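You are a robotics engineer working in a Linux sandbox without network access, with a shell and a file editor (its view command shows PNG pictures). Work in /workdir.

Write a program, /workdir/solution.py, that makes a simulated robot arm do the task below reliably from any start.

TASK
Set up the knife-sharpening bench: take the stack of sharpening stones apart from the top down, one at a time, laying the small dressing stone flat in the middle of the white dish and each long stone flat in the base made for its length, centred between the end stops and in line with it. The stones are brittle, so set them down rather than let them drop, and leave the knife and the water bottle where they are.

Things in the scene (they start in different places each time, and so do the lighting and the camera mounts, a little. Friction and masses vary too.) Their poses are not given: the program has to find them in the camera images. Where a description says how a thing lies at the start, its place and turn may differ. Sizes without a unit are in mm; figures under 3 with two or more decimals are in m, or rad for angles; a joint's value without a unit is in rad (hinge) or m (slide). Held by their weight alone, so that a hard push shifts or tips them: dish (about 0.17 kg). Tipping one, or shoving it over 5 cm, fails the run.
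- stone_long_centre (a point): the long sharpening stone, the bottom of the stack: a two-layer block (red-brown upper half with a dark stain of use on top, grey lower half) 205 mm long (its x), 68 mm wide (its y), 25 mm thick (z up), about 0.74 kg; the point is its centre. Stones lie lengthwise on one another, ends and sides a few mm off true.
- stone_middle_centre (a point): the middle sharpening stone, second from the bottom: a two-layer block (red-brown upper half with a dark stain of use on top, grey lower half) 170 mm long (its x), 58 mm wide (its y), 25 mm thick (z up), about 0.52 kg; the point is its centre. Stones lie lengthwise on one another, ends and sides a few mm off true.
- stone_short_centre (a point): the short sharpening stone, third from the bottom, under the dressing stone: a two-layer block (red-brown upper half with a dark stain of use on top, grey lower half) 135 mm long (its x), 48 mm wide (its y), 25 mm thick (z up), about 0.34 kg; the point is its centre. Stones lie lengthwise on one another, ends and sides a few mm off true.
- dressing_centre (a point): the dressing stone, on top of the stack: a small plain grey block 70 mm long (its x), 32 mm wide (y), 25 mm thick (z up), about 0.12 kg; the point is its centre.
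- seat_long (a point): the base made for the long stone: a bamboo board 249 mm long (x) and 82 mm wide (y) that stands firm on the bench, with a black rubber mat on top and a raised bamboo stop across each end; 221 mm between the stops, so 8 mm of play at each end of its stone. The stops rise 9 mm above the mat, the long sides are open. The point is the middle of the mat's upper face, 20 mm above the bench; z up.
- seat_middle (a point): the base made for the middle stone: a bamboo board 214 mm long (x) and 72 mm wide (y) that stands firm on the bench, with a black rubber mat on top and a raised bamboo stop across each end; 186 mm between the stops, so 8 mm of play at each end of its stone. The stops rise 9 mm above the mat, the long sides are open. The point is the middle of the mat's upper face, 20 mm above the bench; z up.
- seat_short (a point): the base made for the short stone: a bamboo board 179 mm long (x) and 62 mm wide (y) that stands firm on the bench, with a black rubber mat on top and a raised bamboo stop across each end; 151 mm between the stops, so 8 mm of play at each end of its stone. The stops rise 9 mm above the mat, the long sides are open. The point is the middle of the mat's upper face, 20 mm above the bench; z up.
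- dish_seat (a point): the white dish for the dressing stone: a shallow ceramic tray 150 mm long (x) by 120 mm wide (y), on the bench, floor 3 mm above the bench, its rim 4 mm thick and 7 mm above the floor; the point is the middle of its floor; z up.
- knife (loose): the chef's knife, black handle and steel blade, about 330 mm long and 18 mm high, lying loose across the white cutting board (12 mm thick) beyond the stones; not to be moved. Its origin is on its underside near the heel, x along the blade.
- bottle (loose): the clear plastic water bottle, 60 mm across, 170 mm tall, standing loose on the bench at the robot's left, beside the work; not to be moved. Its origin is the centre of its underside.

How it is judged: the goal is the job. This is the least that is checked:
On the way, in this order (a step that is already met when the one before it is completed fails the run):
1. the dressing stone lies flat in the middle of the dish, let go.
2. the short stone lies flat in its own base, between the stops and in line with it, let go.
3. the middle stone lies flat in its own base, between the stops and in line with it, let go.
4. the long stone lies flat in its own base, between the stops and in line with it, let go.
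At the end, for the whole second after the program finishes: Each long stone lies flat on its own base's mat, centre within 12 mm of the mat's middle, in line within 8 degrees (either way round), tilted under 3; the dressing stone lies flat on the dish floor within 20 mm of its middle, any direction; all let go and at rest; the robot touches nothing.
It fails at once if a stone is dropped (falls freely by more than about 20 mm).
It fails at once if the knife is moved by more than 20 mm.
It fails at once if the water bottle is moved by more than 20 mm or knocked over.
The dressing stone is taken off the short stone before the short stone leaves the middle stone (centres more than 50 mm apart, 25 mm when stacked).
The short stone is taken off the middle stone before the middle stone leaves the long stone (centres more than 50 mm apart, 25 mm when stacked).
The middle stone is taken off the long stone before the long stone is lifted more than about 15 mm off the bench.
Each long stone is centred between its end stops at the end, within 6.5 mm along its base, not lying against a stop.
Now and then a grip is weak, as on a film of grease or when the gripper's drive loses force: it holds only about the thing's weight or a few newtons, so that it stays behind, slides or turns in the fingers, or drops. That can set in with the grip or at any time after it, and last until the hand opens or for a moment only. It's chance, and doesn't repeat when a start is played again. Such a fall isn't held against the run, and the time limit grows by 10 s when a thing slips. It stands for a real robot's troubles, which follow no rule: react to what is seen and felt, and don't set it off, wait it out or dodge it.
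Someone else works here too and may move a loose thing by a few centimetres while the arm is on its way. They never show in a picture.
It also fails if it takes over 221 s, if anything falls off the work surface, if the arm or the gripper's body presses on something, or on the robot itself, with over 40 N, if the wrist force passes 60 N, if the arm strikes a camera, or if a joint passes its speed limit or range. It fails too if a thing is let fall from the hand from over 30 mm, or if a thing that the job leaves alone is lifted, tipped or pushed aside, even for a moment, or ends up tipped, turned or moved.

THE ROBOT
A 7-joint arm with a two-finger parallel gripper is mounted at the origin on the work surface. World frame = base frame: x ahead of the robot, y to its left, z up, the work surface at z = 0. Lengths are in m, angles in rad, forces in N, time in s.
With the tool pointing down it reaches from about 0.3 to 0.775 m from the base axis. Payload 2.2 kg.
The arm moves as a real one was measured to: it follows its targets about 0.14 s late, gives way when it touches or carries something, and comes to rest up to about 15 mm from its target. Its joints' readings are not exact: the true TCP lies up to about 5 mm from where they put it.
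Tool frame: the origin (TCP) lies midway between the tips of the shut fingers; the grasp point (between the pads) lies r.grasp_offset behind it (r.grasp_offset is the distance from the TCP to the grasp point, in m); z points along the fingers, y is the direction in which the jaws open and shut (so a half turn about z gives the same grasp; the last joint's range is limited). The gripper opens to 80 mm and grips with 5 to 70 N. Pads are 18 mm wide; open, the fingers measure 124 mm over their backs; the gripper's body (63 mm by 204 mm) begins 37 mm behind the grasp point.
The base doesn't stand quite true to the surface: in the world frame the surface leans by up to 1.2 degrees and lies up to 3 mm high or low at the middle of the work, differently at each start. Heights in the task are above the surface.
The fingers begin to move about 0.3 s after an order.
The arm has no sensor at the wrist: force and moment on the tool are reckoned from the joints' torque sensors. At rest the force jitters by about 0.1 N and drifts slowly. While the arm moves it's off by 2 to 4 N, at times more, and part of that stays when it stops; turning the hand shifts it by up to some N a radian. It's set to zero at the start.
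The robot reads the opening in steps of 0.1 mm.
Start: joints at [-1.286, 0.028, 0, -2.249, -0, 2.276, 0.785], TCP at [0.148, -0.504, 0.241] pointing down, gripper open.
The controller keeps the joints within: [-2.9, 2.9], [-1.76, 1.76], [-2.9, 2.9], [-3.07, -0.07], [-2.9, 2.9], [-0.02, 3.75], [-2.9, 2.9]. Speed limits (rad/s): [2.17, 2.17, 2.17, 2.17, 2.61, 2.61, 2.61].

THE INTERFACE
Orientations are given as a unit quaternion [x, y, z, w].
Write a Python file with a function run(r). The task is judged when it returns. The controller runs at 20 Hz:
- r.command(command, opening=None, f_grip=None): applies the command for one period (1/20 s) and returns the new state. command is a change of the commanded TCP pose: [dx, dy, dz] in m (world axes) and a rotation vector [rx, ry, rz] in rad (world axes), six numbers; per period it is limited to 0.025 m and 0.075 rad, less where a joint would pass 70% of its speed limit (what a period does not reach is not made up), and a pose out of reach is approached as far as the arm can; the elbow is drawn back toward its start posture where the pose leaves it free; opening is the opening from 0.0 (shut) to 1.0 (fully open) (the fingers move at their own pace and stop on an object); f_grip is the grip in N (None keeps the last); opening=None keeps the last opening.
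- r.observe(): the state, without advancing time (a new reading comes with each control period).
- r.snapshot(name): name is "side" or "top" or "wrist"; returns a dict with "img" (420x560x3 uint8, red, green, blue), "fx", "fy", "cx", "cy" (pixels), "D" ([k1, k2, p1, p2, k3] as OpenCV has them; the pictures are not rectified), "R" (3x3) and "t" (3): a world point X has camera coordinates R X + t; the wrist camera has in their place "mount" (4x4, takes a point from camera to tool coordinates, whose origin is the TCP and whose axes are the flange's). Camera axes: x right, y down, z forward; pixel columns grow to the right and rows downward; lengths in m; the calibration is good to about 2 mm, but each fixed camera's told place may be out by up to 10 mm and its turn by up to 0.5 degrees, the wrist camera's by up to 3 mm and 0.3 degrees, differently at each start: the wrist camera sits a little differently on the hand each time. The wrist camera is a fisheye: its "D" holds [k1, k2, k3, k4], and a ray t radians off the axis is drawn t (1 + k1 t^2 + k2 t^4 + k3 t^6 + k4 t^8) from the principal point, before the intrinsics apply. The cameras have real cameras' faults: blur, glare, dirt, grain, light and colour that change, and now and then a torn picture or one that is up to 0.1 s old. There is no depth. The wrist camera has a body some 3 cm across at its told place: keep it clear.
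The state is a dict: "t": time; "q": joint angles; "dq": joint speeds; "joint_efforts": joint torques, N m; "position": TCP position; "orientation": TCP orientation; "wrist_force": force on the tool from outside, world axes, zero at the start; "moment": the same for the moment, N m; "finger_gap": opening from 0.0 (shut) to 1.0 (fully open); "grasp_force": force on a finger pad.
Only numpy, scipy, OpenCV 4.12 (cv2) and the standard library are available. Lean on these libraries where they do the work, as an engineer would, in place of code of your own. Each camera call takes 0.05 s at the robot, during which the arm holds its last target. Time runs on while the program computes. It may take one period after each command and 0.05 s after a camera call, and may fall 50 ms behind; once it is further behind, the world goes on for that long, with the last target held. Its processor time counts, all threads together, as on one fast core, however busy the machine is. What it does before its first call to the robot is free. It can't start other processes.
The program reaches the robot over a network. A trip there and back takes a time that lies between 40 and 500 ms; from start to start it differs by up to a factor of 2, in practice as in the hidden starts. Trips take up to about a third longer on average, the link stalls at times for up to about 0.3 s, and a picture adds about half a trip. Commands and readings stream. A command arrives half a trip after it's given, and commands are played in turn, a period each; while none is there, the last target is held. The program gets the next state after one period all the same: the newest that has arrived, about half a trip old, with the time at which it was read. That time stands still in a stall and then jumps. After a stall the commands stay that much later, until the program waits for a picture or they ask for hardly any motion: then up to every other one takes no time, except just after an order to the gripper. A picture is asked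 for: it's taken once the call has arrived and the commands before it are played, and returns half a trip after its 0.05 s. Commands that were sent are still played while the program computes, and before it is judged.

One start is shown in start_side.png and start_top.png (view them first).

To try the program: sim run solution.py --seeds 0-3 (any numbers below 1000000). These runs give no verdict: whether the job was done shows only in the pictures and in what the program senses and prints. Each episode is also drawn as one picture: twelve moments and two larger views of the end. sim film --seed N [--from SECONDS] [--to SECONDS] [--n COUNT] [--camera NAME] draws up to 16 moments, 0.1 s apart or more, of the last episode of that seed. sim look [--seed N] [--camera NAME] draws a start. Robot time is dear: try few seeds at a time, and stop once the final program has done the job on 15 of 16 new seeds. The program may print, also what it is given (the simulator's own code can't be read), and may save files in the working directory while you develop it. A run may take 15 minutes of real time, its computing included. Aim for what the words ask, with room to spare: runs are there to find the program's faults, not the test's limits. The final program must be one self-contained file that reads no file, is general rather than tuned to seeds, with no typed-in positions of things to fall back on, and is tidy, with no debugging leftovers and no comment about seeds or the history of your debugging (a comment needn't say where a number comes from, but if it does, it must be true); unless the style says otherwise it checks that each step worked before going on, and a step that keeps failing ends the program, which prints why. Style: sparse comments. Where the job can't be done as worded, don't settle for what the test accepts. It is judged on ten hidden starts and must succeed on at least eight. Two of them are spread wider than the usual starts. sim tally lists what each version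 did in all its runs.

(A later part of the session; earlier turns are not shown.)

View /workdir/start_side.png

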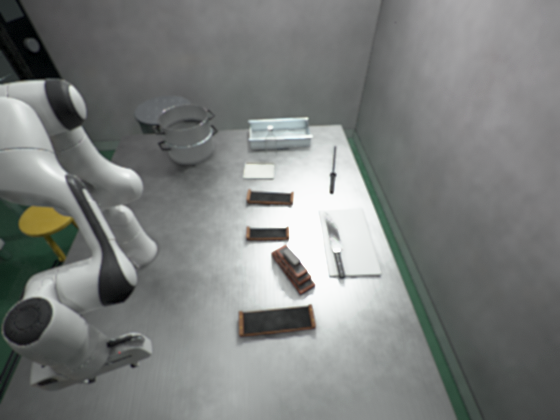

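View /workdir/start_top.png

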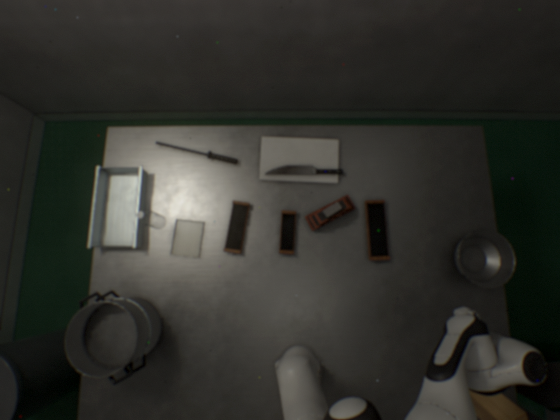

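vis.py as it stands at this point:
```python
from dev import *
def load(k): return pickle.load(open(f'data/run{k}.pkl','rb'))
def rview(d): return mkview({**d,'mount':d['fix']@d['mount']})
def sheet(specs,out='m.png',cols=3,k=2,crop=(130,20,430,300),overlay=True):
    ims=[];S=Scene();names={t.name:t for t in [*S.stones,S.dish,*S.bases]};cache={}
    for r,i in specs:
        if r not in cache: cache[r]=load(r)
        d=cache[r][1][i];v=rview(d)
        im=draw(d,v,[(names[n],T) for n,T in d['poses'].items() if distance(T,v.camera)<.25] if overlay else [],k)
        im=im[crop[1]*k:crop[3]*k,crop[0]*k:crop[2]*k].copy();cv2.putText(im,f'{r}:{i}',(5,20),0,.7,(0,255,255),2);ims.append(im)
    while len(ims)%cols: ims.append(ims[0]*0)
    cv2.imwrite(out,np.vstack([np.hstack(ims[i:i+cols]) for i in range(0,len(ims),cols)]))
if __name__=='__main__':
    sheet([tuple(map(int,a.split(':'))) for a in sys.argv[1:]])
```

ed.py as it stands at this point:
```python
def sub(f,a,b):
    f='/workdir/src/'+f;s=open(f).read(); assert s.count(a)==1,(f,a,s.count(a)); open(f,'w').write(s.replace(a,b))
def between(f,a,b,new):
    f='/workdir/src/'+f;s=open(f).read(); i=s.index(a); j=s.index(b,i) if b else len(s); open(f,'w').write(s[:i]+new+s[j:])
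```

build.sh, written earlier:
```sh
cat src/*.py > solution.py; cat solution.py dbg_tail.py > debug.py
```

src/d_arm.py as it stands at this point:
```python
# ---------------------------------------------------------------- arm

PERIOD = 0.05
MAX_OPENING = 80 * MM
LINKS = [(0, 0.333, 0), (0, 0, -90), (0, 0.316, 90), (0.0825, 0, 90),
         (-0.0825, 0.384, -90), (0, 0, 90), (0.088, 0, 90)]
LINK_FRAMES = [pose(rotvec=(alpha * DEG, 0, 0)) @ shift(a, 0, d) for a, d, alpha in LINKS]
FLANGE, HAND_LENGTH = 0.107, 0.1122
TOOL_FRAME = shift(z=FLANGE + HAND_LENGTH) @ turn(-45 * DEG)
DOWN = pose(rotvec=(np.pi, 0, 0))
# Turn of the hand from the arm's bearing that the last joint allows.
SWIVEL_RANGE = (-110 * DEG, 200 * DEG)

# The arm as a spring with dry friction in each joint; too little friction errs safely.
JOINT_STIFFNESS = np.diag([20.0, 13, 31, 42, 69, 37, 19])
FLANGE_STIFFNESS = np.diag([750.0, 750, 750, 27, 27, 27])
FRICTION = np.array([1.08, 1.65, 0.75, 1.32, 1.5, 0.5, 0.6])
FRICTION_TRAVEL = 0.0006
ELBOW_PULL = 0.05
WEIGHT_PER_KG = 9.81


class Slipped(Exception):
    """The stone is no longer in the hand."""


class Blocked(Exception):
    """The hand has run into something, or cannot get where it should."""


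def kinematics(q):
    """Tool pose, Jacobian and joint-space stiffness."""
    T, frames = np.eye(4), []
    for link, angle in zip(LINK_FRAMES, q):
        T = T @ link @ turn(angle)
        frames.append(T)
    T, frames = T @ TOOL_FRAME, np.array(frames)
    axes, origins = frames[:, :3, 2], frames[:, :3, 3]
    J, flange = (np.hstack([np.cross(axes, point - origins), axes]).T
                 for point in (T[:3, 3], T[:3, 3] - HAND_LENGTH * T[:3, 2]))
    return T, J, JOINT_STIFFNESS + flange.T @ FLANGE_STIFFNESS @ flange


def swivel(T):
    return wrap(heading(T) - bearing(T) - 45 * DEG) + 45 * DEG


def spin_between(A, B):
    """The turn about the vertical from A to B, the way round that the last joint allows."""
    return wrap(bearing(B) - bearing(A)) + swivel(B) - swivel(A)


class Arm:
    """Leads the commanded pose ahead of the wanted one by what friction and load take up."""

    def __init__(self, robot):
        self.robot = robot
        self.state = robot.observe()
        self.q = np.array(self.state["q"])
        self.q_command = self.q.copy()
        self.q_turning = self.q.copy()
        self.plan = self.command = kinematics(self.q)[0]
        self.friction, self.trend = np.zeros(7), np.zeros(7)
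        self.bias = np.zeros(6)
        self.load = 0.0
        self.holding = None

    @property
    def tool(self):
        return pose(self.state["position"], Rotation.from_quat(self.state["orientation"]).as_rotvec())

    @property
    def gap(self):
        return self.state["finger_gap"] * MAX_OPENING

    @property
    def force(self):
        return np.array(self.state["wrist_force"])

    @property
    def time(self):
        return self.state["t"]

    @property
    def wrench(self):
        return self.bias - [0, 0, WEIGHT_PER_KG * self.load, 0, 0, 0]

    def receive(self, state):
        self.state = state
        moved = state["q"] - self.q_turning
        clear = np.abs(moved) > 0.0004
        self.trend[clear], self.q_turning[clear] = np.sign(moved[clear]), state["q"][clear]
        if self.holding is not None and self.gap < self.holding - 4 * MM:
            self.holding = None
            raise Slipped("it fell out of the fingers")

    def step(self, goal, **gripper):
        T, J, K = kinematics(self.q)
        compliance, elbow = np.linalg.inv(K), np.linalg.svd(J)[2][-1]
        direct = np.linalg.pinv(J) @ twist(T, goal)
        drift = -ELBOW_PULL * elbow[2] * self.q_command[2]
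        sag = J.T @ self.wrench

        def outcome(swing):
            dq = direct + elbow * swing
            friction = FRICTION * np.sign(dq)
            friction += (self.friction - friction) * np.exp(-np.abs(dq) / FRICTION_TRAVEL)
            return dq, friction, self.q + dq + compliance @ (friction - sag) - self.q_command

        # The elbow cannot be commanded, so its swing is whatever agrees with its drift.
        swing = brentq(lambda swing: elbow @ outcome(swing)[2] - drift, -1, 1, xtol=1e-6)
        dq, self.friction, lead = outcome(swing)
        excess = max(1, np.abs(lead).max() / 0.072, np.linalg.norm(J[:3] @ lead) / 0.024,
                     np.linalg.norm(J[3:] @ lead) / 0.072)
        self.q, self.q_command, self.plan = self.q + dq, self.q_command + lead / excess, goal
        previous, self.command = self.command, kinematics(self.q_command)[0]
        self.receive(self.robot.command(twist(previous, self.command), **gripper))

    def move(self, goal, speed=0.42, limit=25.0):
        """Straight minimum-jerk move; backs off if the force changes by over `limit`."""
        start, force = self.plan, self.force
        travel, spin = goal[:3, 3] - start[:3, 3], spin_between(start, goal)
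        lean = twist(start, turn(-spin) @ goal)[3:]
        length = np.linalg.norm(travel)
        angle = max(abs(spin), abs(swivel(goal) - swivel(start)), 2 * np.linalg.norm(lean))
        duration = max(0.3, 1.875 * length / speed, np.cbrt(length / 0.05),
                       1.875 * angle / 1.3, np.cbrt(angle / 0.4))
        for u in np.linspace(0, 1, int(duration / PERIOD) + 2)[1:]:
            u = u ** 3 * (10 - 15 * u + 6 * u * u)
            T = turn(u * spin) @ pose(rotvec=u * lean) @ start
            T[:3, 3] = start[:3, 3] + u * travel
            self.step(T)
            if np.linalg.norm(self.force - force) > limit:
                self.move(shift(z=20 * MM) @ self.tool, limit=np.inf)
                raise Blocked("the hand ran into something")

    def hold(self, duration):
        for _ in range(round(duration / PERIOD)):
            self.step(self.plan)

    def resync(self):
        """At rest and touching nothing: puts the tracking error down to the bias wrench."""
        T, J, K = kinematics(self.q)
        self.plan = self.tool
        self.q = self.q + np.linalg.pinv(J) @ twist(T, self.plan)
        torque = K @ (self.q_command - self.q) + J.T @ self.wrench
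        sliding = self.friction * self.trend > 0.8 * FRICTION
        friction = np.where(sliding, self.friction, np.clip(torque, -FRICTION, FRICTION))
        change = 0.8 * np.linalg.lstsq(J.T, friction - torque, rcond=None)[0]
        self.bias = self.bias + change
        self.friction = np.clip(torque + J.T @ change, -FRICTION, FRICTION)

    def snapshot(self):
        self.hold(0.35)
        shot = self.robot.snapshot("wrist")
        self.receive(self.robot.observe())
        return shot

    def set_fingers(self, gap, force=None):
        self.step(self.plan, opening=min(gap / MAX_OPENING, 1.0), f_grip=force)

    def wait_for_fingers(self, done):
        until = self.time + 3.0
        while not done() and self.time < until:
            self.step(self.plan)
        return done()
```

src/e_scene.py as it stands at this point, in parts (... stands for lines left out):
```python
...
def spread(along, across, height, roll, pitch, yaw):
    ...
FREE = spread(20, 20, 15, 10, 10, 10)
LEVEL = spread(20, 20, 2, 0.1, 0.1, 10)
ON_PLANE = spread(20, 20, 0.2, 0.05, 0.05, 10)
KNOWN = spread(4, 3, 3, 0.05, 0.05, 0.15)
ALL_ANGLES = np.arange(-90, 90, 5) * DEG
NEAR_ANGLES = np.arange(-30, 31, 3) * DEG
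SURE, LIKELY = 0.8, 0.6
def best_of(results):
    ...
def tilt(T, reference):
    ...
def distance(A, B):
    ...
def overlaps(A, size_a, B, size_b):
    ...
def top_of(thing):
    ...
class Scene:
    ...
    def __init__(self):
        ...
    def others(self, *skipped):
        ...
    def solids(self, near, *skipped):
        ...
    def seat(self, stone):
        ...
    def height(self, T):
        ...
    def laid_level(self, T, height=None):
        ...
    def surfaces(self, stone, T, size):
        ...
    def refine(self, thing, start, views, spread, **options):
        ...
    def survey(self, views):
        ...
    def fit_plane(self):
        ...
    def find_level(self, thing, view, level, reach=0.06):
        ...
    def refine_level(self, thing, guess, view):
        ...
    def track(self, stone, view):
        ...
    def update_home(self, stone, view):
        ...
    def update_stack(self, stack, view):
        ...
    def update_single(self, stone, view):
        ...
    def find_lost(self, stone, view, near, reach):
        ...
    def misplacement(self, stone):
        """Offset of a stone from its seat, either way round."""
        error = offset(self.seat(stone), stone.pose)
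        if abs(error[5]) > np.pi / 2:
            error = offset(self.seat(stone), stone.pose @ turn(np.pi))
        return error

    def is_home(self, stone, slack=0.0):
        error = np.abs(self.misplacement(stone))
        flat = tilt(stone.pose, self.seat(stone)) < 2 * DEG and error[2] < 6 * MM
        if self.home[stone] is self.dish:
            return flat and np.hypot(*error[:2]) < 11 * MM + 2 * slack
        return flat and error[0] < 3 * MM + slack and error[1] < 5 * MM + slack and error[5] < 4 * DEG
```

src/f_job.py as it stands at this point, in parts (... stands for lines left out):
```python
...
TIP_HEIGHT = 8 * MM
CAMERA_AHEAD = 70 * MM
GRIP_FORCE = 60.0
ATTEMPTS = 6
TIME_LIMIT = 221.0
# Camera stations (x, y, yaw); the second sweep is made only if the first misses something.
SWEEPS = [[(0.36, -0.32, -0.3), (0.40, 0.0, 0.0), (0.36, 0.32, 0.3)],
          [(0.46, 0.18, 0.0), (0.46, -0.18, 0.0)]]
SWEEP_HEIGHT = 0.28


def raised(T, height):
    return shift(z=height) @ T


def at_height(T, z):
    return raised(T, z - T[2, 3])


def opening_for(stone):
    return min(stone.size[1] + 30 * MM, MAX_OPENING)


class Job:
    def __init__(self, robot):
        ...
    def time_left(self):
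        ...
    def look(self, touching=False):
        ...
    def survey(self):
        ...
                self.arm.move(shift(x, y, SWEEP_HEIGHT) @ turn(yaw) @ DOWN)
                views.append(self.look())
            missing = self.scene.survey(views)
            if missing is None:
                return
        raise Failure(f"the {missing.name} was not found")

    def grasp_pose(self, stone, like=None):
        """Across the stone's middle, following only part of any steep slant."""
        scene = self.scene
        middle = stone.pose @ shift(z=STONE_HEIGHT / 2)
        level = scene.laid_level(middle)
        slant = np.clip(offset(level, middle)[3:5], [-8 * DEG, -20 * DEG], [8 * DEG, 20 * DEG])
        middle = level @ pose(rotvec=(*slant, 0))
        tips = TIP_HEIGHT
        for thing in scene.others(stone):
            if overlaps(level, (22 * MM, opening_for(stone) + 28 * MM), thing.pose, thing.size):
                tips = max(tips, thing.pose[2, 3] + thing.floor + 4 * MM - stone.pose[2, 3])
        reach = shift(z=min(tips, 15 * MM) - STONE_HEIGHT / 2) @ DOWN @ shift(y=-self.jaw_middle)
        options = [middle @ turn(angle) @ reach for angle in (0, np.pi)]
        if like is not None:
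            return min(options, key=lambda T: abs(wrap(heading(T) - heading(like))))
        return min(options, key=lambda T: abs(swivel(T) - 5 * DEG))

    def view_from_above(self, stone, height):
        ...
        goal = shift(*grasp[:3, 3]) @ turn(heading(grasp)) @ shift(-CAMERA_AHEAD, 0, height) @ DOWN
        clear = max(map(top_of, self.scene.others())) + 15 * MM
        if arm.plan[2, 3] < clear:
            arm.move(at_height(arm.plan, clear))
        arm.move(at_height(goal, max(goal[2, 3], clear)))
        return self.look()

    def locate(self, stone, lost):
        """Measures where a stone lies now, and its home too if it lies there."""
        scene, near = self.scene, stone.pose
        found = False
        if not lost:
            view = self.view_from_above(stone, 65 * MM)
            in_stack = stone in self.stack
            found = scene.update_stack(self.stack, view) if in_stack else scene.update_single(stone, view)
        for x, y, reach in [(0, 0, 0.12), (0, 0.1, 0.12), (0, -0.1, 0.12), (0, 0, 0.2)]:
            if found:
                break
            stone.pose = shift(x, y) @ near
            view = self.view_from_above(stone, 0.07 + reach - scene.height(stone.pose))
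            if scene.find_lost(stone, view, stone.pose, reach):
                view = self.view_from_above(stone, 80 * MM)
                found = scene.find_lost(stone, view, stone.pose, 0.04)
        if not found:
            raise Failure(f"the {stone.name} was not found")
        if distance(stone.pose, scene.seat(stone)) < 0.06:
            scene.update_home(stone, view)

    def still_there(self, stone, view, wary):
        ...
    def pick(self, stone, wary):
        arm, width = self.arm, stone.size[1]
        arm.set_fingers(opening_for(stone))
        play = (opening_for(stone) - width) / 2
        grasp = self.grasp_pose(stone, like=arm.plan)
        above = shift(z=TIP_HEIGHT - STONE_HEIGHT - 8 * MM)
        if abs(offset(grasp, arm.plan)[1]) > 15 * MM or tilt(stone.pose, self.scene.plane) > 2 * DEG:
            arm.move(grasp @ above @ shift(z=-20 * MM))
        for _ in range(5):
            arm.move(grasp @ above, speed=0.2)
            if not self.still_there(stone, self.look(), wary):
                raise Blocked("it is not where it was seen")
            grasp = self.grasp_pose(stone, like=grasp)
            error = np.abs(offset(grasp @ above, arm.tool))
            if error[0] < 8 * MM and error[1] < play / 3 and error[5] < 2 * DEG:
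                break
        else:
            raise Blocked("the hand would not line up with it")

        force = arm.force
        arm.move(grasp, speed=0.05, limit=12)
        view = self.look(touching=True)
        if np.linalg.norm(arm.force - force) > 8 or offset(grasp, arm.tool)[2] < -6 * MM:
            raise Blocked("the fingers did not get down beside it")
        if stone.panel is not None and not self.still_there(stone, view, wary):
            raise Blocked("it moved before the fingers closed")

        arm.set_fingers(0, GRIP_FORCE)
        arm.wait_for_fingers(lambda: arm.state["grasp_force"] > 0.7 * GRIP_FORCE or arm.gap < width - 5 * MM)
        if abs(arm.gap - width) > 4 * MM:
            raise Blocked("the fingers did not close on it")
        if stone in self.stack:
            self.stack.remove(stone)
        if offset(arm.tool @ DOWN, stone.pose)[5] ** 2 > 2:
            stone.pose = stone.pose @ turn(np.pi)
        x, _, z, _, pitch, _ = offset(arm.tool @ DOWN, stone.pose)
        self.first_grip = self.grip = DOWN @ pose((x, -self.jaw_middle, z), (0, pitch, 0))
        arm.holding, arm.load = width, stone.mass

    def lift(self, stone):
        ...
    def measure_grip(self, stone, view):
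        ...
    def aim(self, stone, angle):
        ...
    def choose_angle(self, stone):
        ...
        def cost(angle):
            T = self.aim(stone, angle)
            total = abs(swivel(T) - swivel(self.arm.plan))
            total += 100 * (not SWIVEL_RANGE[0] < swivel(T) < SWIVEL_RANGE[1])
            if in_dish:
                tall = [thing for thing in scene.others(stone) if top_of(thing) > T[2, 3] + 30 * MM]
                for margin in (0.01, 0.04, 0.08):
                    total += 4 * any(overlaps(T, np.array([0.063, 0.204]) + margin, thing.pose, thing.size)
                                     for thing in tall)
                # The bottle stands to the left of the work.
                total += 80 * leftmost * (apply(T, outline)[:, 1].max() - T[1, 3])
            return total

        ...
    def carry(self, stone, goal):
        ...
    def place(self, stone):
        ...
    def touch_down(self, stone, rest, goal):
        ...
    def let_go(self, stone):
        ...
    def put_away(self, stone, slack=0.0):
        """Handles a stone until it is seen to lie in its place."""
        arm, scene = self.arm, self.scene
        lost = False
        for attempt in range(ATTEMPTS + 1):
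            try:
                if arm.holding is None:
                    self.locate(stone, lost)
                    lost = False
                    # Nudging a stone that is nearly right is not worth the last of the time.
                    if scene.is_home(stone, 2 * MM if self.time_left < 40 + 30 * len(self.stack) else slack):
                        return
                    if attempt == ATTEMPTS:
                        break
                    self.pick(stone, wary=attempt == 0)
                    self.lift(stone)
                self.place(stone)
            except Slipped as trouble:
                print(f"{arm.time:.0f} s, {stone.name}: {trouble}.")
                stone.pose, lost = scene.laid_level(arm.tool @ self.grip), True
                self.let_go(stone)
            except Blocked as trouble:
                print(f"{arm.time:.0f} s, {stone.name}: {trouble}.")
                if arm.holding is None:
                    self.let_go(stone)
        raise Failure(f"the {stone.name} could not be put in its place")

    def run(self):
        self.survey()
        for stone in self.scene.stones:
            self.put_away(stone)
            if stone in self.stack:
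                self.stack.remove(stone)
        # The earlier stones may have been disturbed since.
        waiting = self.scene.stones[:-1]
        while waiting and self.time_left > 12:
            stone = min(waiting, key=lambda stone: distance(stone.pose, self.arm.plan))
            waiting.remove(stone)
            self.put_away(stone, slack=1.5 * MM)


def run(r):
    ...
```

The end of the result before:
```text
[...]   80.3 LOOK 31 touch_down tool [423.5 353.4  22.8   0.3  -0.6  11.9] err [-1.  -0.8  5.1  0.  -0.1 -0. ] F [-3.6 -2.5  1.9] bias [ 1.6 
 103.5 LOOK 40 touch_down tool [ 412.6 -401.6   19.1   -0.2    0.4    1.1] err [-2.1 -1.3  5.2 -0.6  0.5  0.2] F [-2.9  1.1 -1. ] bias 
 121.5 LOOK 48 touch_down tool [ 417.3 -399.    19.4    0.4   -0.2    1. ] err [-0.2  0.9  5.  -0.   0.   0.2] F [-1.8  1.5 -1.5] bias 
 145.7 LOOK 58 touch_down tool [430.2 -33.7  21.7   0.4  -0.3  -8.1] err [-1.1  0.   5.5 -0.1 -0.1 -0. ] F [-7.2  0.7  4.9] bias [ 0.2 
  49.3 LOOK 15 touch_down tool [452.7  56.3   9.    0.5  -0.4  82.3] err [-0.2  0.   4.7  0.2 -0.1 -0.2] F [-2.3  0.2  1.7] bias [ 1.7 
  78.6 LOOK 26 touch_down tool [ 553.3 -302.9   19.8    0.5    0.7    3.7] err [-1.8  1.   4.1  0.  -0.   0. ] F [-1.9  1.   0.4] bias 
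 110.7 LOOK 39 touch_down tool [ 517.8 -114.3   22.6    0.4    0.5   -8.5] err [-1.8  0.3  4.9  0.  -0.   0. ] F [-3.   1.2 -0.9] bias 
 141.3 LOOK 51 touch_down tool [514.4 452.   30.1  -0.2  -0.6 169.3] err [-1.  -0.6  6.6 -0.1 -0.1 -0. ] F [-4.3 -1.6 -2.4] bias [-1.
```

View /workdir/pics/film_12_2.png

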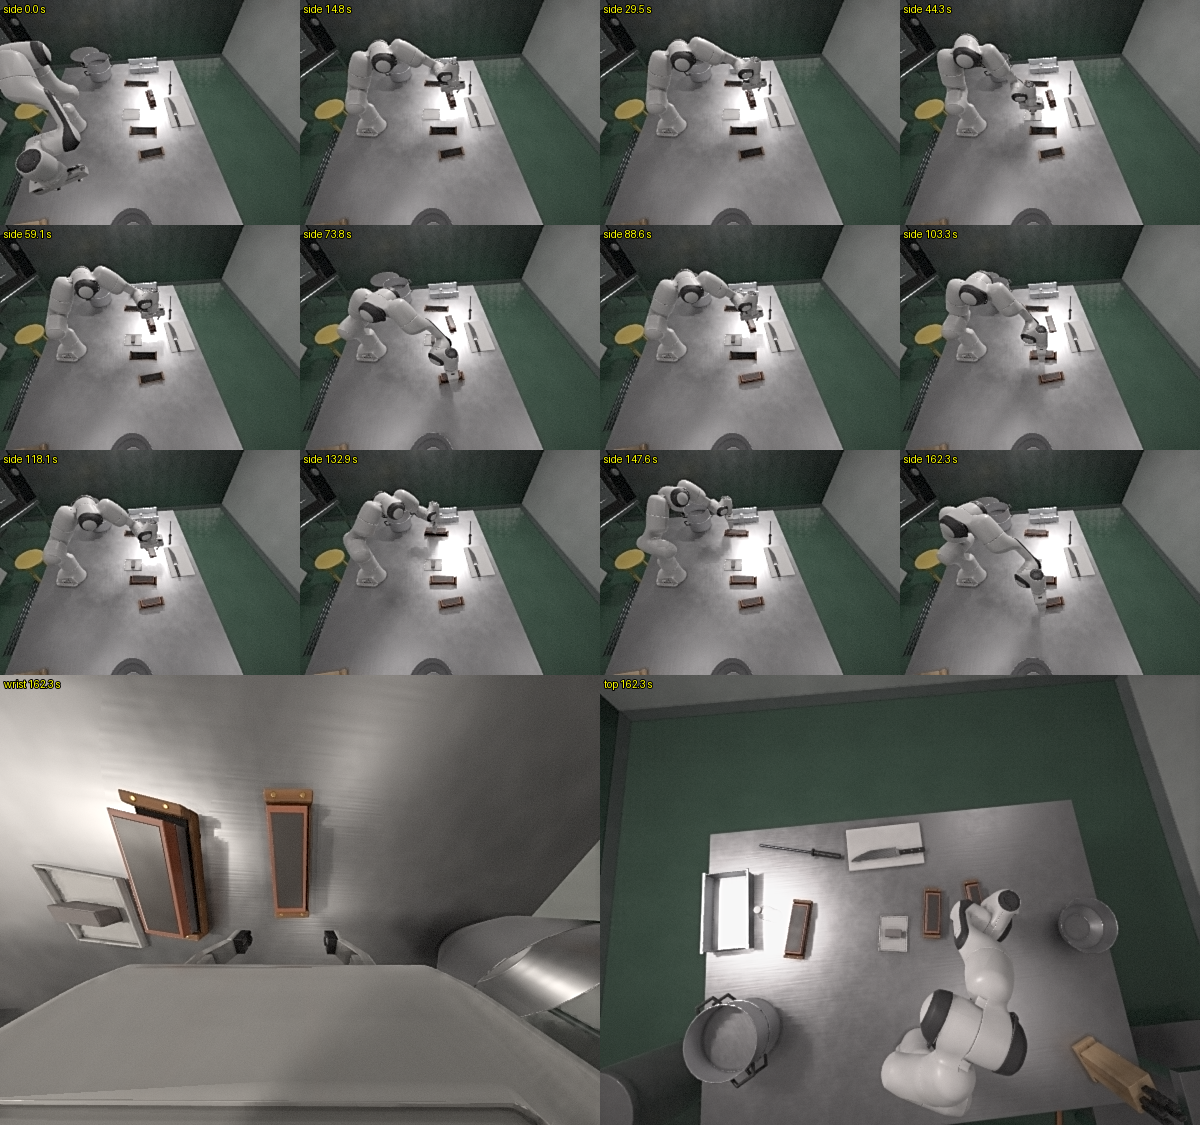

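```bash
cd /workdir; cat > t10.py <<'E'
from vis import *
np.set_printoptions(precision=3)
rows=[]
for r in range(2,8):
    log,sh,_=load(r);t=np.array([l[2]['t'] for l in log]);Q=np.array([l[2]['q'] for l in log])
    L=[l for l in open(f'data/run{r}.txt') if ' LOOK' in l]
    prev=None
    for d,l in zip(sh,L):
        s=d['state'];i=np.searchsorted(t,s['t']-1e-6)-1
        q=s['q'];T,J,K=kinematics(q)
        e=np.linalg.pinv(J)@twist(T,log[i][1]);tau=K@e
        if prev is not None and 'touch_down' not in l and 'touch_down' not in prev[2]:
            dq=q-prev[0];seg=np.vstack([Q[prev[1]:i+1],q]);tv=np.abs(np.diff(seg,axis=0)).sum(0)
            back=np.where(dq>0,seg.max(0)-q,q-seg.min(0))
            dist=np.linalg.norm(T[:3,3]-kinematics(prev[0])[0][:3,3])
            gap=s['finger_gap']*80;m=0
            if s['grasp_force']>5: m={3:.12,5:.34,6:.52,7:.74}[int(round(gap/10))]
            rows.append((dq,tau,s['joint_efforts'],back,dist,m,J,q,r))
        prev=(q,i,l)
for j in (1,3,5):
  for name,lo,hi in (('small',0,.045),('large',.045,2)):
    R=[x for x in rows if abs(x[0][j])>.002 and x[3][j]<.0004 and lo<=x[4]<hi]
    s=np.array([np.sign(x[0][j]) for x in R]);y=np.array([x[1][j] for x in R]);g=np.array([x[2][j] for x in R]);ld=np.array([x[5]*9.81*x[6][2,j] for x in R])
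    lv=np.array([x[6][2,j] for x in R])
    for nm,A in (('const',np.c_[s,s*0+1,ld]),('grav',np.c_[s,s*0+1,ld,s*(abs(g)-abs(g).mean()),g-g.mean()])):
        c=np.linalg.lstsq(A,y,rcond=None)[0];print(j+1,name,len(R),(s>0).sum(),nm,c,'rms %.3f'%np.std(y-A@c),'g',g.mean().round(1),g.std().round(1),'lever',lv.mean().round(2))
E
python3 t10.py
```

```text
2 small 109 77 const [ 0.677 -1.937  1.784] rms 1.110 g -43.4 6.8 lever -0.58
2 small 109 77 grav [ 0.622 -2.183  1.66  -0.041  0.085] rms 0.884 g -43.4 6.8 lever -0.58
2 large 108 86 const [ 0.425 -1.955  1.612] rms 1.391 g -37.7 8.0 lever -0.55
2 large 108 86 grav [ 0.659 -2.161  1.34  -0.017  0.097] rms 1.100 g -37.7 8.0 lever -0.55
4 small 102 78 const [1.555 0.308 1.861] rms 0.479 g 18.9 3.1 lever 0.34
4 small 102 78 grav [1.503 0.437 1.765 0.001 0.084] rms 0.412 g 18.9 3.1 lever 0.34
4 large 107 86 const [1.444 0.468 1.969] rms 0.532 g 19.5 2.9 lever 0.37
4 large 107 86 grav [ 1.313  0.577  1.938 -0.024  0.077] rms 0.503 g 19.5 2.9 lever 0.37
6 small 108 77 const [0.464 0.161 2.123] rms 0.119 g 3.0 0.8 lever 0.09
6 small 108 77 grav [ 0.468  0.155  2.15  -0.011 -0.018] rms 0.117 g 3.0 0.8 lever 0.09
6 large 104 50 const [0.286 0.186 1.971] rms 0.324 g 2.7 0.8 lever 0.09
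6 large 104 50 grav [ 0.263  0.207  1.834 -0.053  0.109] rms 0.313 g 2.7 0.8 lever 0.09
```

```bash
cd /workdir; sed -i '/^for j in (1,3,5)/,$d' t10.py; cat >> t10.py <<'E'
from scipy.optimize import least_squares
P=[1,3,5]
def parts(q):
    T,J,K=kinematics(q);Jf=J.copy();Jf[:3]-=np.cross(J[3:].T,HAND_LENGTH*T[:3,2]).T
    return Jf[:3].T@Jf[:3],Jf[3:].T@Jf[3:],K,T
for name,lo,hi in (('small',0,.045),('large',.045,2)):
    R=[x for x in rows if lo<=x[4]<hi]
    D=[(x,*parts(x[7])) for x in R]
    mv=np.array([(abs(x[0][P])>.002)&(x[3][P]<.0004) for x in R]);print(name,len(R),mv.all(1).sum())
    def res(p,full=False):
        out=[]
        for (x,A,B,K0,T),m in zip(D,mv):
            e=np.linalg.solve(K0,x[1]);Kq=np.diag(JOINT_STIFFNESS).copy();Kq[P]=p[:3]
            K=np.diag(Kq)+750*A+p[3]*B;J=x[6]
            r=(K@e)[P]-p[4:7]*np.sign(x[0][P])-p[7:10]-(p[10]*x[5]*9.81+p[11])*J[2,P]
            r=r*m
            if m.all():
                c=J[:,P]@np.linalg.solve(K[np.ix_(P,P)],r);u=unit(T[:2,3]);out.append([c[:2]@u*1000,c[2]*1000,np.linalg.norm(c[3:])*200])
        return np.array(out) if full else np.r_[np.ravel(out),(p[:4]-[13,42,37,27])*.03]
    p0=np.r_[13,42,37,27,1.65,1.32,.5,0,0,0,1,4]
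    o=least_squares(res,p0,loss='soft_l1');print(o.x,res(o.x,True).std(0))
    o=least_squares(lambda p:res(np.r_[p0[:4],p]),p0[4:],loss='soft_l1');print(o.x,res(np.r_[p0[:4],o.x],True).std(0))
    for r in range(2,8):
        k=[x[8]==r for x,m in zip(R,mv) if m.all()];print('  run',r,res(np.r_[p0[:4],o.x],True)[k].mean(0))
E
OMP_NUM_THREADS=1 python3 t10.py
```

```text
small 126 90
[36.854 62.383 33.696 24.33   1.154  1.958  0.431  1.064 -1.991 -0.288  1.925  5.781] [1.502 2.265 0.186]
[ 0.78   1.48   0.446  1.494 -1.575 -0.25   1.795  5.868] [1.53  2.306 0.189]
  run 2 [0.238 0.096 0.322]
  run 3 [-0.681  0.611  0.236]
  run 4 [0.318 0.474 0.368]
  run 5 [ 0.243 -0.602  0.225]
  run 6 [-0.009 -0.054  0.315]
  run 7 [-0.899  1.062  0.348]
large 131 91
[47.929 33.447 41.654 39.082  1.474  1.19   0.479 -0.01  -1.033 -0.171  1.944  4.17 ] [2.107 2.942 0.713]
[ 1.031  1.168  0.382  0.774 -1.25  -0.24   1.58   4.891] [2.153 2.997 0.723]
  run 2 [ 0.597 -0.191  0.511]
  run 3 [-0.51   1.424  0.711]
  run 4 [-0.41   1.132  0.772]
  run 5 [ 0.983 -0.075  0.715]
  run 6 [-0.708  1.515  1.151]
  run 7 [-0.451  0.849  0.693]
```

```bash
cd /workdir; cat > t11.py <<'E'
from vis import *
log,sh,_=load(7);t=np.array([l[2]['t'] for l in log]);P=[1,3,5]
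q0=sh[31]['state']['q']
for k in list(range(21,26))+list(range(32,39)):
    s=sh[k]['state'];i=np.searchsorted(t,s['t']-1e-6)-1;T,J,K=kinematics(s['q']);Jp=np.linalg.pinv(J)
    print(k,'q',(s['q']-q0)[P]*1000,'want',(Jp@twist(T,log[i][0]))[P]*1000,'lead',(Jp@twist(T,log[i][1]))[P]*1000,'tau',(K@Jp@twist(T,log[i][1]))[P],'Kwant',(K@Jp@twist(T,log[i][0]))[P],twist(T,log[i][1])[:3]*1000)
print(K[np.ix_(P,P)],J[:,P])
E
python3 t11.py
```

```text
21 q [-110.23 -141.38  -13.48] want [ 1.17  2.63 12.53] lead [-30.59 -13.12  -3.49] tau [-7.14  3.53  1.11] Kwant [-1.53  1.72  1.24] [-0.19 -2.36 14.03]
22 q [ -47.95 -137.07   71.08] want [ 7.14 12.85 -3.16] lead [-31.45 -16.56  -2.15] tau [-6.97  3.08  1.1 ] Kwant [-0.46  1.57  0.23] [-0.45 -2.25 13.57]
23 q [ -47.88 -127.67   67.92] want [11.56 16.45 -3.68] lead [-22.73  -6.76  -4.9 ] tau [-6.15  3.45  0.97] Kwant [0.32 1.37 0.11] [ 0.8  -3.35 11.52]
24 q [ -22.02 -121.78   89.34] want [ 8.62 13.96 -2.89] lead [-16.83  -0.12  -2.32] tau [-5.96  4.06  1.24] Kwant [-0.16  1.46  0.19] [ 2.78 -4.54 10.43]
25 q [ -20.14 -115.43   89.28] want [ 7.48  9.52 -2.97] lead [ -9.82   8.38 -11.45] tau [-4.82  3.91  0.63] Kwant [ 0.56  0.5  -0.08] [ 2.75 -4.69  8.37]
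32 q [-272.61 -519.17  211.  ] want [ 3.5  -2.25 19.53] lead [-50.94 -33.8    4.21] tau [-6.81  1.31  1.32] Kwant [-0.26  0.49  1.24] [-3.07 -0.32 16.2 ]
33 q [-248.   -519.38  255.78] want [0.92 2.82 2.7 ] lead [-45.22 -24.1   -0.36] tau [-7.21  2.64  1.43] Kwant [-0.57  0.85  0.39] [-0.1  -1.22 16.28]
34 q [-221.63 -515.03  286.55] want [ 7.02 11.39 -2.98] lead [-34.04 -11.69  -2.53] tau [-6.75  3.68  1.48] Kwant [-0.23  1.46  0.16] [ 3.05 -2.26 14.23]
35 q [-221.63 -512.32  286.62] want [ 4.78  8.01 -2.23] lead [-31.59  -9.16  -5.3 ] tau [-6.44  3.68  1.29] Kwant [-0.19  1.05  0.11] [ 3.05 -2.43 13.52]
36 q [-221.63 -511.91  286.62] want [ 3.5   6.5  -1.02] lead [-28.9   -6.58  -5.33] tau [-6.26  3.84  1.29] Kwant [-0.32  0.99  0.18] [ 3.6  -2.67 12.89]
37 q [-221.63 -511.02  286.63] want [ 2.15  5.01 -0.93] lead [-26.86  -4.    -6.96] tau [-6.12  4.01  1.22] Kwant [-0.39  0.87  0.17] [ 3.98 -2.85 12.47]
38 q [-221.62 -510.29  286.62] want [ 2.19  4.34 -0.38] lead [-22.48  -0.6   -5.68] tau [-5.72  4.14  1.26] Kwant [-0.28  0.72  0.15] [ 4.74 -3.09 11.3 ]
[[ 279.34 -212.44  -76.86]
 [-212.44  280.48   81.89]
 [ -76.86   81.89   78.39]] [[-0.3   0.53  0.21]
 [ 0.05 -0.1  -0.06]
 [-0.53  0.31  0.09]
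 [ 0.16 -0.2  -0.27]
 [ 0.99 -0.98 -0.96]
 [ 0.    0.02 -0.01]]
```

```bash
cd /workdir; cat > t12.py <<'E'
from vis import *
log,sh,_=load(7);P=[1,3,5]
L=[l for l in open('data/run7.txt') if ' LOOK' in l]
t=np.array([l[2]['t'] for l in log])
class R:
    i=-1
    def observe(s): return log[0][2]
    def command(s,c,**k): s.i+=1;return log[s.i][2]
r=R();a=Arm(r);ends={np.searchsorted(t,d['state']['t']-1e-6)-1:k for k,d in enumerate(sh)}
for i,(plan,cmd,s) in enumerate(log):
    a.load=0 if s['grasp_force']<5 else {3:.12,5:.34,6:.52,7:.74}.get(int(round(s['finger_gap']*8)),0)
    a.step(plan)
    if i in ends:
        k=ends[i];a.receive(sh[k]['state']);f0=a.friction.copy();b0=a.bias.copy()
        T,J,K=kinematics(a.q);tq=K@(a.q_command-a.q-np.linalg.pinv(J)@twist(T,a.tool))+J.T@a.wrench
        if 'touch' not in L[k] and not('pick' in L[k] and 'pick' not in L[k+1]): a.resync()
        if 31<k<40: print(k,'cmd diff',twist(cmd,a.command)[:3]*1000,'fric',f0[P],'torque',tq[P],'trend',a.trend[P],'->',a.friction[P],'db',(J.T@(a.bias-b0))[P],a.bias)
E
python3 t12.py
```

```text
32 cmd diff [-0. -0. -0.] fric [-1.65 -1.32  0.5 ] torque [-1.87 -0.82  1.75] trend [-1. -1.  1.] -> [-1.65 -1.23  0.5 ] db [ 0.16 -0.41 -0.98] [ 2.14 -0.13 -6.89  1.1  -0.41  0.12]
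33 cmd diff [-0. -0.  0.] fric [-1.48 -0.58  0.5 ] torque [-2.05  0.28  0.9 ] trend [ 1. -1.  1.] -> [-1.65  0.27  0.5 ] db [ 0.32 -0.   -0.32] [ 3.22 -0.47 -7.43  1.58 -0.04  0.19]
34 cmd diff [-0. -0.  0.] fric [-0.94 -0.06  0.5 ] torque [-1.17  1.41  0.66] trend [1. 1. 1.] -> [-1.17  1.32  0.5 ] db [-0.   -0.07 -0.13] [ 3.22 -0.36 -7.11  1.57  0.12  0.21]
35 cmd diff [-0. -0.  0.] fric [-0.58  0.24  0.24] torque [-0.77  1.29  0.36] trend [1. 1. 1.] -> [-0.77  1.3   0.36] db [ 0.  0. -0.] [ 3.23 -0.31 -7.1   1.53  0.13  0.21]
36 cmd diff [-0. -0.  0.] fric [-0.21  0.45  0.19] torque [-0.53  1.44  0.37] trend [1. 1. 1.] -> [-0.53  1.32  0.37] db [ 0.   -0.09 -0.  ] [ 2.91 -0.19 -7.01  1.46  0.08  0.21]
37 cmd diff [-0. -0.  0.] fric [0.05 0.61 0.14] torque [-0.34  1.49  0.31] trend [1. 1. 1.] -> [-0.34  1.32  0.31] db [ 0.   -0.13 -0.  ] [ 2.45 -0.05 -6.91  1.41  0.    0.21]
38 cmd diff [-0. -0.  0.] fric [0.37 0.75 0.2 ] torque [0.09 1.46 0.36] trend [1. 1. 1.] -> [0.09 1.32 0.36] db [ 0.   -0.11 -0.  ] [ 2.07  0.07 -6.8   1.33 -0.06  0.2 ]
39 cmd diff [-0. -0.  0.] fric [0.84 0.91 0.5 ] torque [2.73 0.86 0.49] trend [1. 1. 1.] -> [0.84 0.91 0.5 ] db [0. 0. 0.] [ 2.07  0.07 -6.8   1.33 -0.06  0.2 ]
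```

```bash
cd /workdir; sed -i 's/^    a.step(plan)$/    qq=a.q.copy();a.step(plan)\n    if 102.4<s["t"]<104.3: print(round(s["t"],2),(a.q-qq)*1000,a.friction)/' t12.py; python3 t12.py | head -30
```

```text
32 cmd diff [-0. -0. -0.] fric [-1.65 -1.32  0.5 ] torque [-1.87 -0.82  1.75] trend [-1. -1.  1.] -> [-1.65 -1.23  0.5 ] db [ 0.16 -0.41 -0.98] [ 2.14 -0.13 -6.89  1.1  -0.41  0.12]
33 cmd diff [-0. -0.  0.] fric [-1.48 -0.58  0.5 ] torque [-2.05  0.28  0.9 ] trend [ 1. -1.  1.] -> [-1.65  0.27  0.5 ] db [ 0.32 -0.   -0.32] [ 3.22 -0.47 -7.43  1.58 -0.04  0.19]
34 cmd diff [-0. -0.  0.] fric [-0.94 -0.06  0.5 ] torque [-1.17  1.41  0.66] trend [1. 1. 1.] -> [-1.17  1.32  0.5 ] db [-0.   -0.07 -0.13] [ 3.22 -0.36 -7.11  1.57  0.12  0.21]
102.58 [-1.69 -0.07  1.49  0.09 -1.8   0.1   1.33] [-1.08 -1.22  0.75  1.32 -1.5   0.5   0.6 ]
102.63 [-2.44  0.2   2.15  0.64 -2.52 -0.02  2.08] [-1.08 -0.41  0.75  1.32 -1.5   0.46  0.6 ]
102.66 [-3.03  0.58  2.67  1.41 -3.09 -0.24  2.79] [-1.08  0.87  0.75  1.32 -1.5   0.15  0.6 ]
102.72 [-2.47  0.96  2.18  2.05 -2.46 -0.5   2.59] [-1.08  1.49  0.75  1.32 -1.5  -0.22  0.6 ]
102.78 [-1.89  1.14  1.68  2.3  -1.84 -0.64  2.24] [-1.08  1.63  0.75  1.32 -1.5  -0.4   0.6 ]
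102.83 [-1.69  1.03  1.5   2.08 -1.64 -0.58  2.01] [-1.08  1.65  0.75  1.32 -1.5  -0.46  0.6 ]
102.88 [-1.64  0.7   1.45  1.47 -1.63 -0.37  1.76] [-1.08  1.65  0.75  1.32 -1.5  -0.48  0.6 ]
102.92 [-1.62  0.28  1.43  0.68 -1.67 -0.11  1.47] [-1.08  1.65  0.75  1.32 -1.5  -0.48  0.6 ]
102.97 [-1.37 -0.03  1.21  0.08 -1.45  0.08  1.08] [-1.08  1.46  0.75  1.32 -1.5  -0.37  0.6 ]
103.03 [-1.12 -0.09  0.99 -0.04 -1.19  0.1   0.84] [-1.08  1.05  0.75  1.14 -1.5  -0.24  0.6 ]
103.08 [-1.16 -0.09  1.02 -0.04 -1.23  0.1   0.87] [-1.08  0.68  0.75  0.97 -1.5  -0.12  0.6 ]
103.13 [-1.19 -0.09  1.05 -0.04 -1.27  0.1   0.9 ] [-1.08  0.35  0.75  0.81 -1.5  -0.02  0.6 ]
103.18 [-1.22 -0.09  1.08 -0.05 -1.3   0.1   0.92] [-1.08  0.06  0.75  0.65 -1.5   0.06  0.6 ]
103.23 [-1.25 -0.09  1.1  -0.05 -1.33  0.11  0.94] [-1.08 -0.18  0.75  0.51 -1.5   0.13  0.6 ]
103.24 [-1.27 -0.09  1.12 -0.05 -1.35  0.11  0.95] [-1.08 -0.4   0.75  0.37 -1.5   0.19  0.6 ]
103.33 [-1.28 -0.09  1.13 -0.05 -1.37  0.11  0.97] [-1.08 -0.58  0.75  0.24 -1.5   0.24  0.6 ]
35 cmd diff [-0. -0.  0.] fric [-0.58  0.24  0.24] torque [-0.77  1.29  0.36] trend [1. 1. 1.] -> [-0.77  1.3   0.36] db [ 0.  0. -0.] [ 3.23 -0.31 -7.1   1.53  0.13  0.21]
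104.23 [-1.36 -0.03  1.2   0.08 -1.44  0.07  1.03] [-1.08 -0.81  0.75  1.3  -1.5   0.37  0.6 ]
104.26 [-2.08  0.23  1.82  0.57 -2.1  -0.01  1.57] [-1.08 -0.02  0.75  1.31 -1.5   0.36  0.6 ]
36 cmd diff [-0. -0.  0.] fric [-0.21  0.45  0.19] torque [-0.53  1.44  0.37] trend [1. 1. 1.] -> [-0.53  1.32  0.37] db [ 0.   -0.09 -0.  ] [ 2.91 -0.19 -7.01  1.46  0.08  0.21]
37 cmd diff [-0. -0.  0.] fric [0.05 0.61 0.14] torque [-0.34  1.49  0.31] trend [1. 1. 1.] -> [-0.34  1.32  0.31] db [ 0.   -0.13 -0.  ] [ 2.45 -0.05 -6.91  1.41  0.    0.21]
38 cmd diff [-0. -0.  0.] fric [0.37 0.75 0.2 ] torque [0.09 1.46 0.36] trend [1. 1. 1.] -> [0.09 1.32 0.36] db [ 0.   -0.11 -0.  ] [ 2.07  0.07 -6.8   1.33 -0.06  0.2 ]
39 cmd diff [-0. -0.  0.] fric [0.84 0.91 0.5 ] torque [2.73 0.86 0.49] trend [1. 1. 1.] -> [0.84 0.91 0.5 ] db [0. 0. 0.] [ 2.07  0.07 -6.8   1.33 -0.06  0.2 ]
```

```bash
cd /workdir; python3 - <<'E'
from ed import *
sub('d_arm.py','[1.08, 1.65, 0.75, 1.32, 1.5, 0.5, 0.6]','[1.08, 1.45, 0.75, 1.35, 1.5, 0.47, 0.6]')
sub('d_arm.py','WEIGHT_PER_KG = 9.81','SAG_PER_KG = 16.0')
sub('d_arm.py','WEIGHT_PER_KG * self.load','SAG_PER_KG * self.load')
sub('d_arm.py','''            dq = direct + elbow * swing
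            friction = FRICTION * np.sign(dq)
            friction += (self.friction - friction) * np.exp(-np.abs(dq) / FRICTION_TRAVEL)
''','''            dq = direct + elbow * swing
            sliding = np.where(np.abs(elbow) > 0.15, dq, direct)
            friction = FRICTION * np.sign(sliding)
            friction += (self.friction - friction) * np.exp(-np.abs(sliding) / FRICTION_TRAVEL)
''')
sub('d_arm.py','self.bias = np.zeros(6)','self.bias = np.array([0, 0, -4.0, 0, 0, 0])\n        self.travelled = 0.0')
sub('d_arm.py','''        angle = max(abs(spin)''','''        self.travelled += length
        angle = max(abs(spin)''')
sub('d_arm.py','''        change = 0.8 * np.linalg.lstsq(J.T, friction - torque, rcond=None)[0]
''','''        # After a long move much of the error is overshoot, which will not repeat.
        gain, self.travelled = 0.5 if self.travelled > 0.06 else 0.85, 0.0
        change = gain * np.linalg.lstsq(J.T, friction - torque, rcond=None)[0]
''')
between('e_scene.py','    def is_home',None,'''    def is_home(self, stone, slack):
        error = np.abs(self.misplacement(stone))
        if self.home[stone] is self.dish:
            return np.hypot(*error[:2]) < 11 * MM + 2 * slack and error[2] < 15 * MM
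        flat = tilt(stone.pose, self.seat(stone)) < 2 * DEG and error[2] < 7 * MM
        return flat and error[0] < 3.5 * MM + slack and error[1] < 5 * MM + slack and error[5] < 4 * DEG

    def at_row_end(self, T):
        ys = [thing.pose[1, 3] for thing in self.others()]
        return not min(ys) + 0.08 < T[1, 3] < max(ys) - 0.08


''')
sub('f_job.py','''SWEEP_HEIGHT = 0.28
''','''SWEEP_HEIGHT = 0.28
# From this height the gripper's body passes over the bottle.
OVER_BOTTLE = 0.135
''')
between('f_job.py','        options = [middle @','    def locate','''        like = self.arm.plan if like is None else like
        options = [middle @ turn(angle) @ reach for angle in (0, np.pi)]
        return min(options, key=lambda T: effort(like, T))

    def view_from_above(self, stone, height):
        """Takes the empty hand, over everything on the bench, to where the camera faces the stone."""
        arm, scene, grasp = self.arm, self.scene, self.grasp_pose(stone)
        goal = shift(*grasp[:3, 3]) @ turn(heading(grasp)) @ shift(-CAMERA_AHEAD, 0, height) @ DOWN
        clear = max(map(top_of, scene.others())) + 15 * MM
        if scene.at_row_end(grasp) or scene.at_row_end(arm.plan):
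            clear = max(clear, OVER_BOTTLE)
        if arm.plan[2, 3] < clear - 5 * MM:
            arm.move(at_height(arm.plan, clear))
        arm.move(at_height(goal, max(goal[2, 3], clear)))
        return self.look()

''')
sub('f_job.py','''def opening_for''','''def effort(start, goal):
    """How far the hand must swivel, with the ends of the last joint's range ruled out."""
    return abs(swivel(goal) - swivel(start)) + 100 * (not SWIVEL_RANGE[0] < swivel(goal) < SWIVEL_RANGE[1])


def opening_for''')
sub('f_job.py','''            total = abs(swivel(T) - swivel(self.arm.plan))
            total += 100 * (not SWIVEL_RANGE[0] < swivel(T) < SWIVEL_RANGE[1])
''','''            total = effort(self.arm.plan, T)
''')
sub('d_arm.py','SWIVEL_RANGE = (-110 * DEG, 200 * DEG)','SWIVEL_RANGE = (-100 * DEG, 190 * DEG)')
sub('f_job.py','''        grasp = self.grasp_pose(stone, like=arm.plan)
''','''        grasp = self.grasp_pose(stone)
''')
sub('f_job.py','''        if abs(offset(grasp, arm.plan)[1]) > 15 * MM or tilt(stone.pose, self.scene.plane) > 2 * DEG:
            arm.move(grasp @ above @ shift(z=-20 * MM))
''','''        aside = abs(offset(grasp, arm.plan)[1]) > 15 * MM or effort(arm.plan, grasp) > 15 * DEG
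        if aside or self.scene.at_row_end(grasp):
            arm.move(at_height(grasp, arm.plan[2, 3]))
''')
sub('f_job.py','''            arm.move(grasp @ above, speed=0.2)
            if not self.still_there(stone, self.look(), wary):
                raise Blocked("it is not where it was seen")
            grasp = self.grasp_pose(stone, like=grasp)
''','''            arm.move(grasp @ above, speed=0.2)
            if not self.still_there(stone, self.look(), wary):
                raise Blocked("it is not where it was seen")
            grasp = self.grasp_pose(stone)
''')
sub('f_job.py','def grasp_pose(self, stone, like=None):','def grasp_pose(self, stone):')
sub('f_job.py','''        like = self.arm.plan if like is None else like
''','')
sub('f_job.py','effort(like, T)','effort(self.arm.plan, T)')
sub('f_job.py','''                    if scene.is_home(stone, 2 * MM if self.time_left < 40 + 30 * len(self.stack) else slack):''','''                    if scene.is_home(stone, 2 * MM if self.time_left < 35 * (1 + len(self.stack)) else slack):''')
sub('f_job.py','self.time_left > 12','self.time_left > 35')
sub('f_job.py','slack=1.5 * MM','slack=MM')
E
grep -n "like" src/f_job.py; sh build.sh; time sim run debug.py --seeds 6-9
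```

```text
seed 6: ran (128.17 s, 2.98 s of it while the program computed)
  peaks (forces smoothed over 0.04 s; joint_speed as a share of its limit): {'wrist_N': 10.51, 'joint_speed': 0.47}
  printed:
    All four stones are in place.
    log 9
      35.7 HOME dressing stone True [ 3.  -1.   0.1  0.  -0.  47.6]
      60.9 HOME short stone True [-1.6 -1.   1.7 -0.   0.   0.1]
      88.2 HOME middle stone True [-1.8  0.4  1.4 -0.  -0.  -0.1]
     116.4 HOME long stone True [-0.2  0.   1.6 -0.   0.  -0.2]
     119.3 HOME dressing stone True [ 4.7  1.1 -3.2 -0.  -0.  47.3]
     123.0 HOME short stone True [-1.3 -1.   1.9 -0.   0.   0.2]
     126.5 HOME middle stone True [-2.   0.4  2.  -0.   0.  -0. ]
seed 7: stopped at 166.56 s: the force at the wrist passed 60 N (166.56 s, 3.15 s of it while the program computed)
  peaks (forces smoothed over 0.04 s; joint_speed as a share of its limit): {'wrist_N': 60.09, 'joint_speed': 0.5}
  printed:
    142 s, short stone: the hand ran into something.
    log 11
      35.8 HOME dressing stone True [ 0.3 -2.1  3.   0.  -0.  44.9]
      60.3 HOME short stone True [-0.5  0.5  1.7  0.   0.  -0.1]
      86.9 HOME middle stone True [-0.7  0.3  0.9  0.  -0.  -0.1]
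     111.4 HOME long stone True [-0.3 -3.3  1.7 -0.  -0.   0. ]
     115.0 HOME short stone False [-8.4 -3.8 20.2  0.   0.  -0. ]
     146.5 HOME short stone False [ 0.5 -3.7 29.5  0.   0.   0. ]
seed 8: ran (149.27 s, 2.64 s of it while the program computed)
  peaks (forces smoothed over 0.04 s; joint_speed as a share of its limit): {'wrist_N': 7.48, 'joint_speed': 0.5}; upsets: ['dish was moved 16 mm at 25.8 s']
  printed:
    All four stones are in place.
    log 10
      43.5 HOME dressing stone True [ -3.4  -2.6   0.2   0.   -0.  -74.2]
      72.3 HOME short stone True [-0.5  0.1  1.1 -0.   0.  -0.2]
     101.9 HOME middle stone True [ 0.9 -0.5  1.7  0.   0.   0.3]
     134.5 HOME long stone True [ 0.3  2.9  1.8 -0.   0.   0.1]
     137.8 HOME dressing stone True [ -6.8   1.3   0.    0.   -0.  -74.9]
     141.9 HOME middle stone True [ 0.9 -0.4  1.9  0.   0.   0.2]
     147.6 HOME short stone True [-0.1  0.5  1.6 -0.   0.  -0. ]
seed 9: ran (126.08 s, 4.77 s of it while the program computed)
  peaks (forces smoothed over 0.04 s; joint_speed as a share of its limit): {'wrist_N': 9.28, 'joint_speed': 0.41}; upsets: ['dish was moved 22 mm at 24.4 s']
  printed:
    All four stones are in place.
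    log 8
      39.9 HOME dressing stone True [ -0.9  -0.   -0.1   0.    0.  -42.5]
      64.7 HOME short stone True [-0.7  0.4  1.9  0.   0.   0.1]
      89.2 HOME middle stone True [-0.1 -0.6  1.1  0.   0.   0.2]
     113.8 HOME long stone True [ 0.4  0.4  1.5 -0.   0.  -0.2]
     117.4 HOME dressing stone True [ -1.1  -0.1  -0.    0.    0.  -41.8]
     121.0 HOME middle stone True [-0.4 -0.3  1.8  0.   0.   0.3]
     123.7 HOME short stone True [-0.7  0.4  2.3  0.   0.  -0.1]
seed 6 drawn, picture: /workdir/pics/film_16_6.png
seed 7 drawn, picture: /workdir/pics/film_16_7.png
seed 8 drawn, picture: /workdir/pics/film_16_8.png
seed 9 drawn, picture: /workdir/pics/film_16_9.png
4 run

real	3m8.134s
user	0m0.035s
sys	0m0.008s
```

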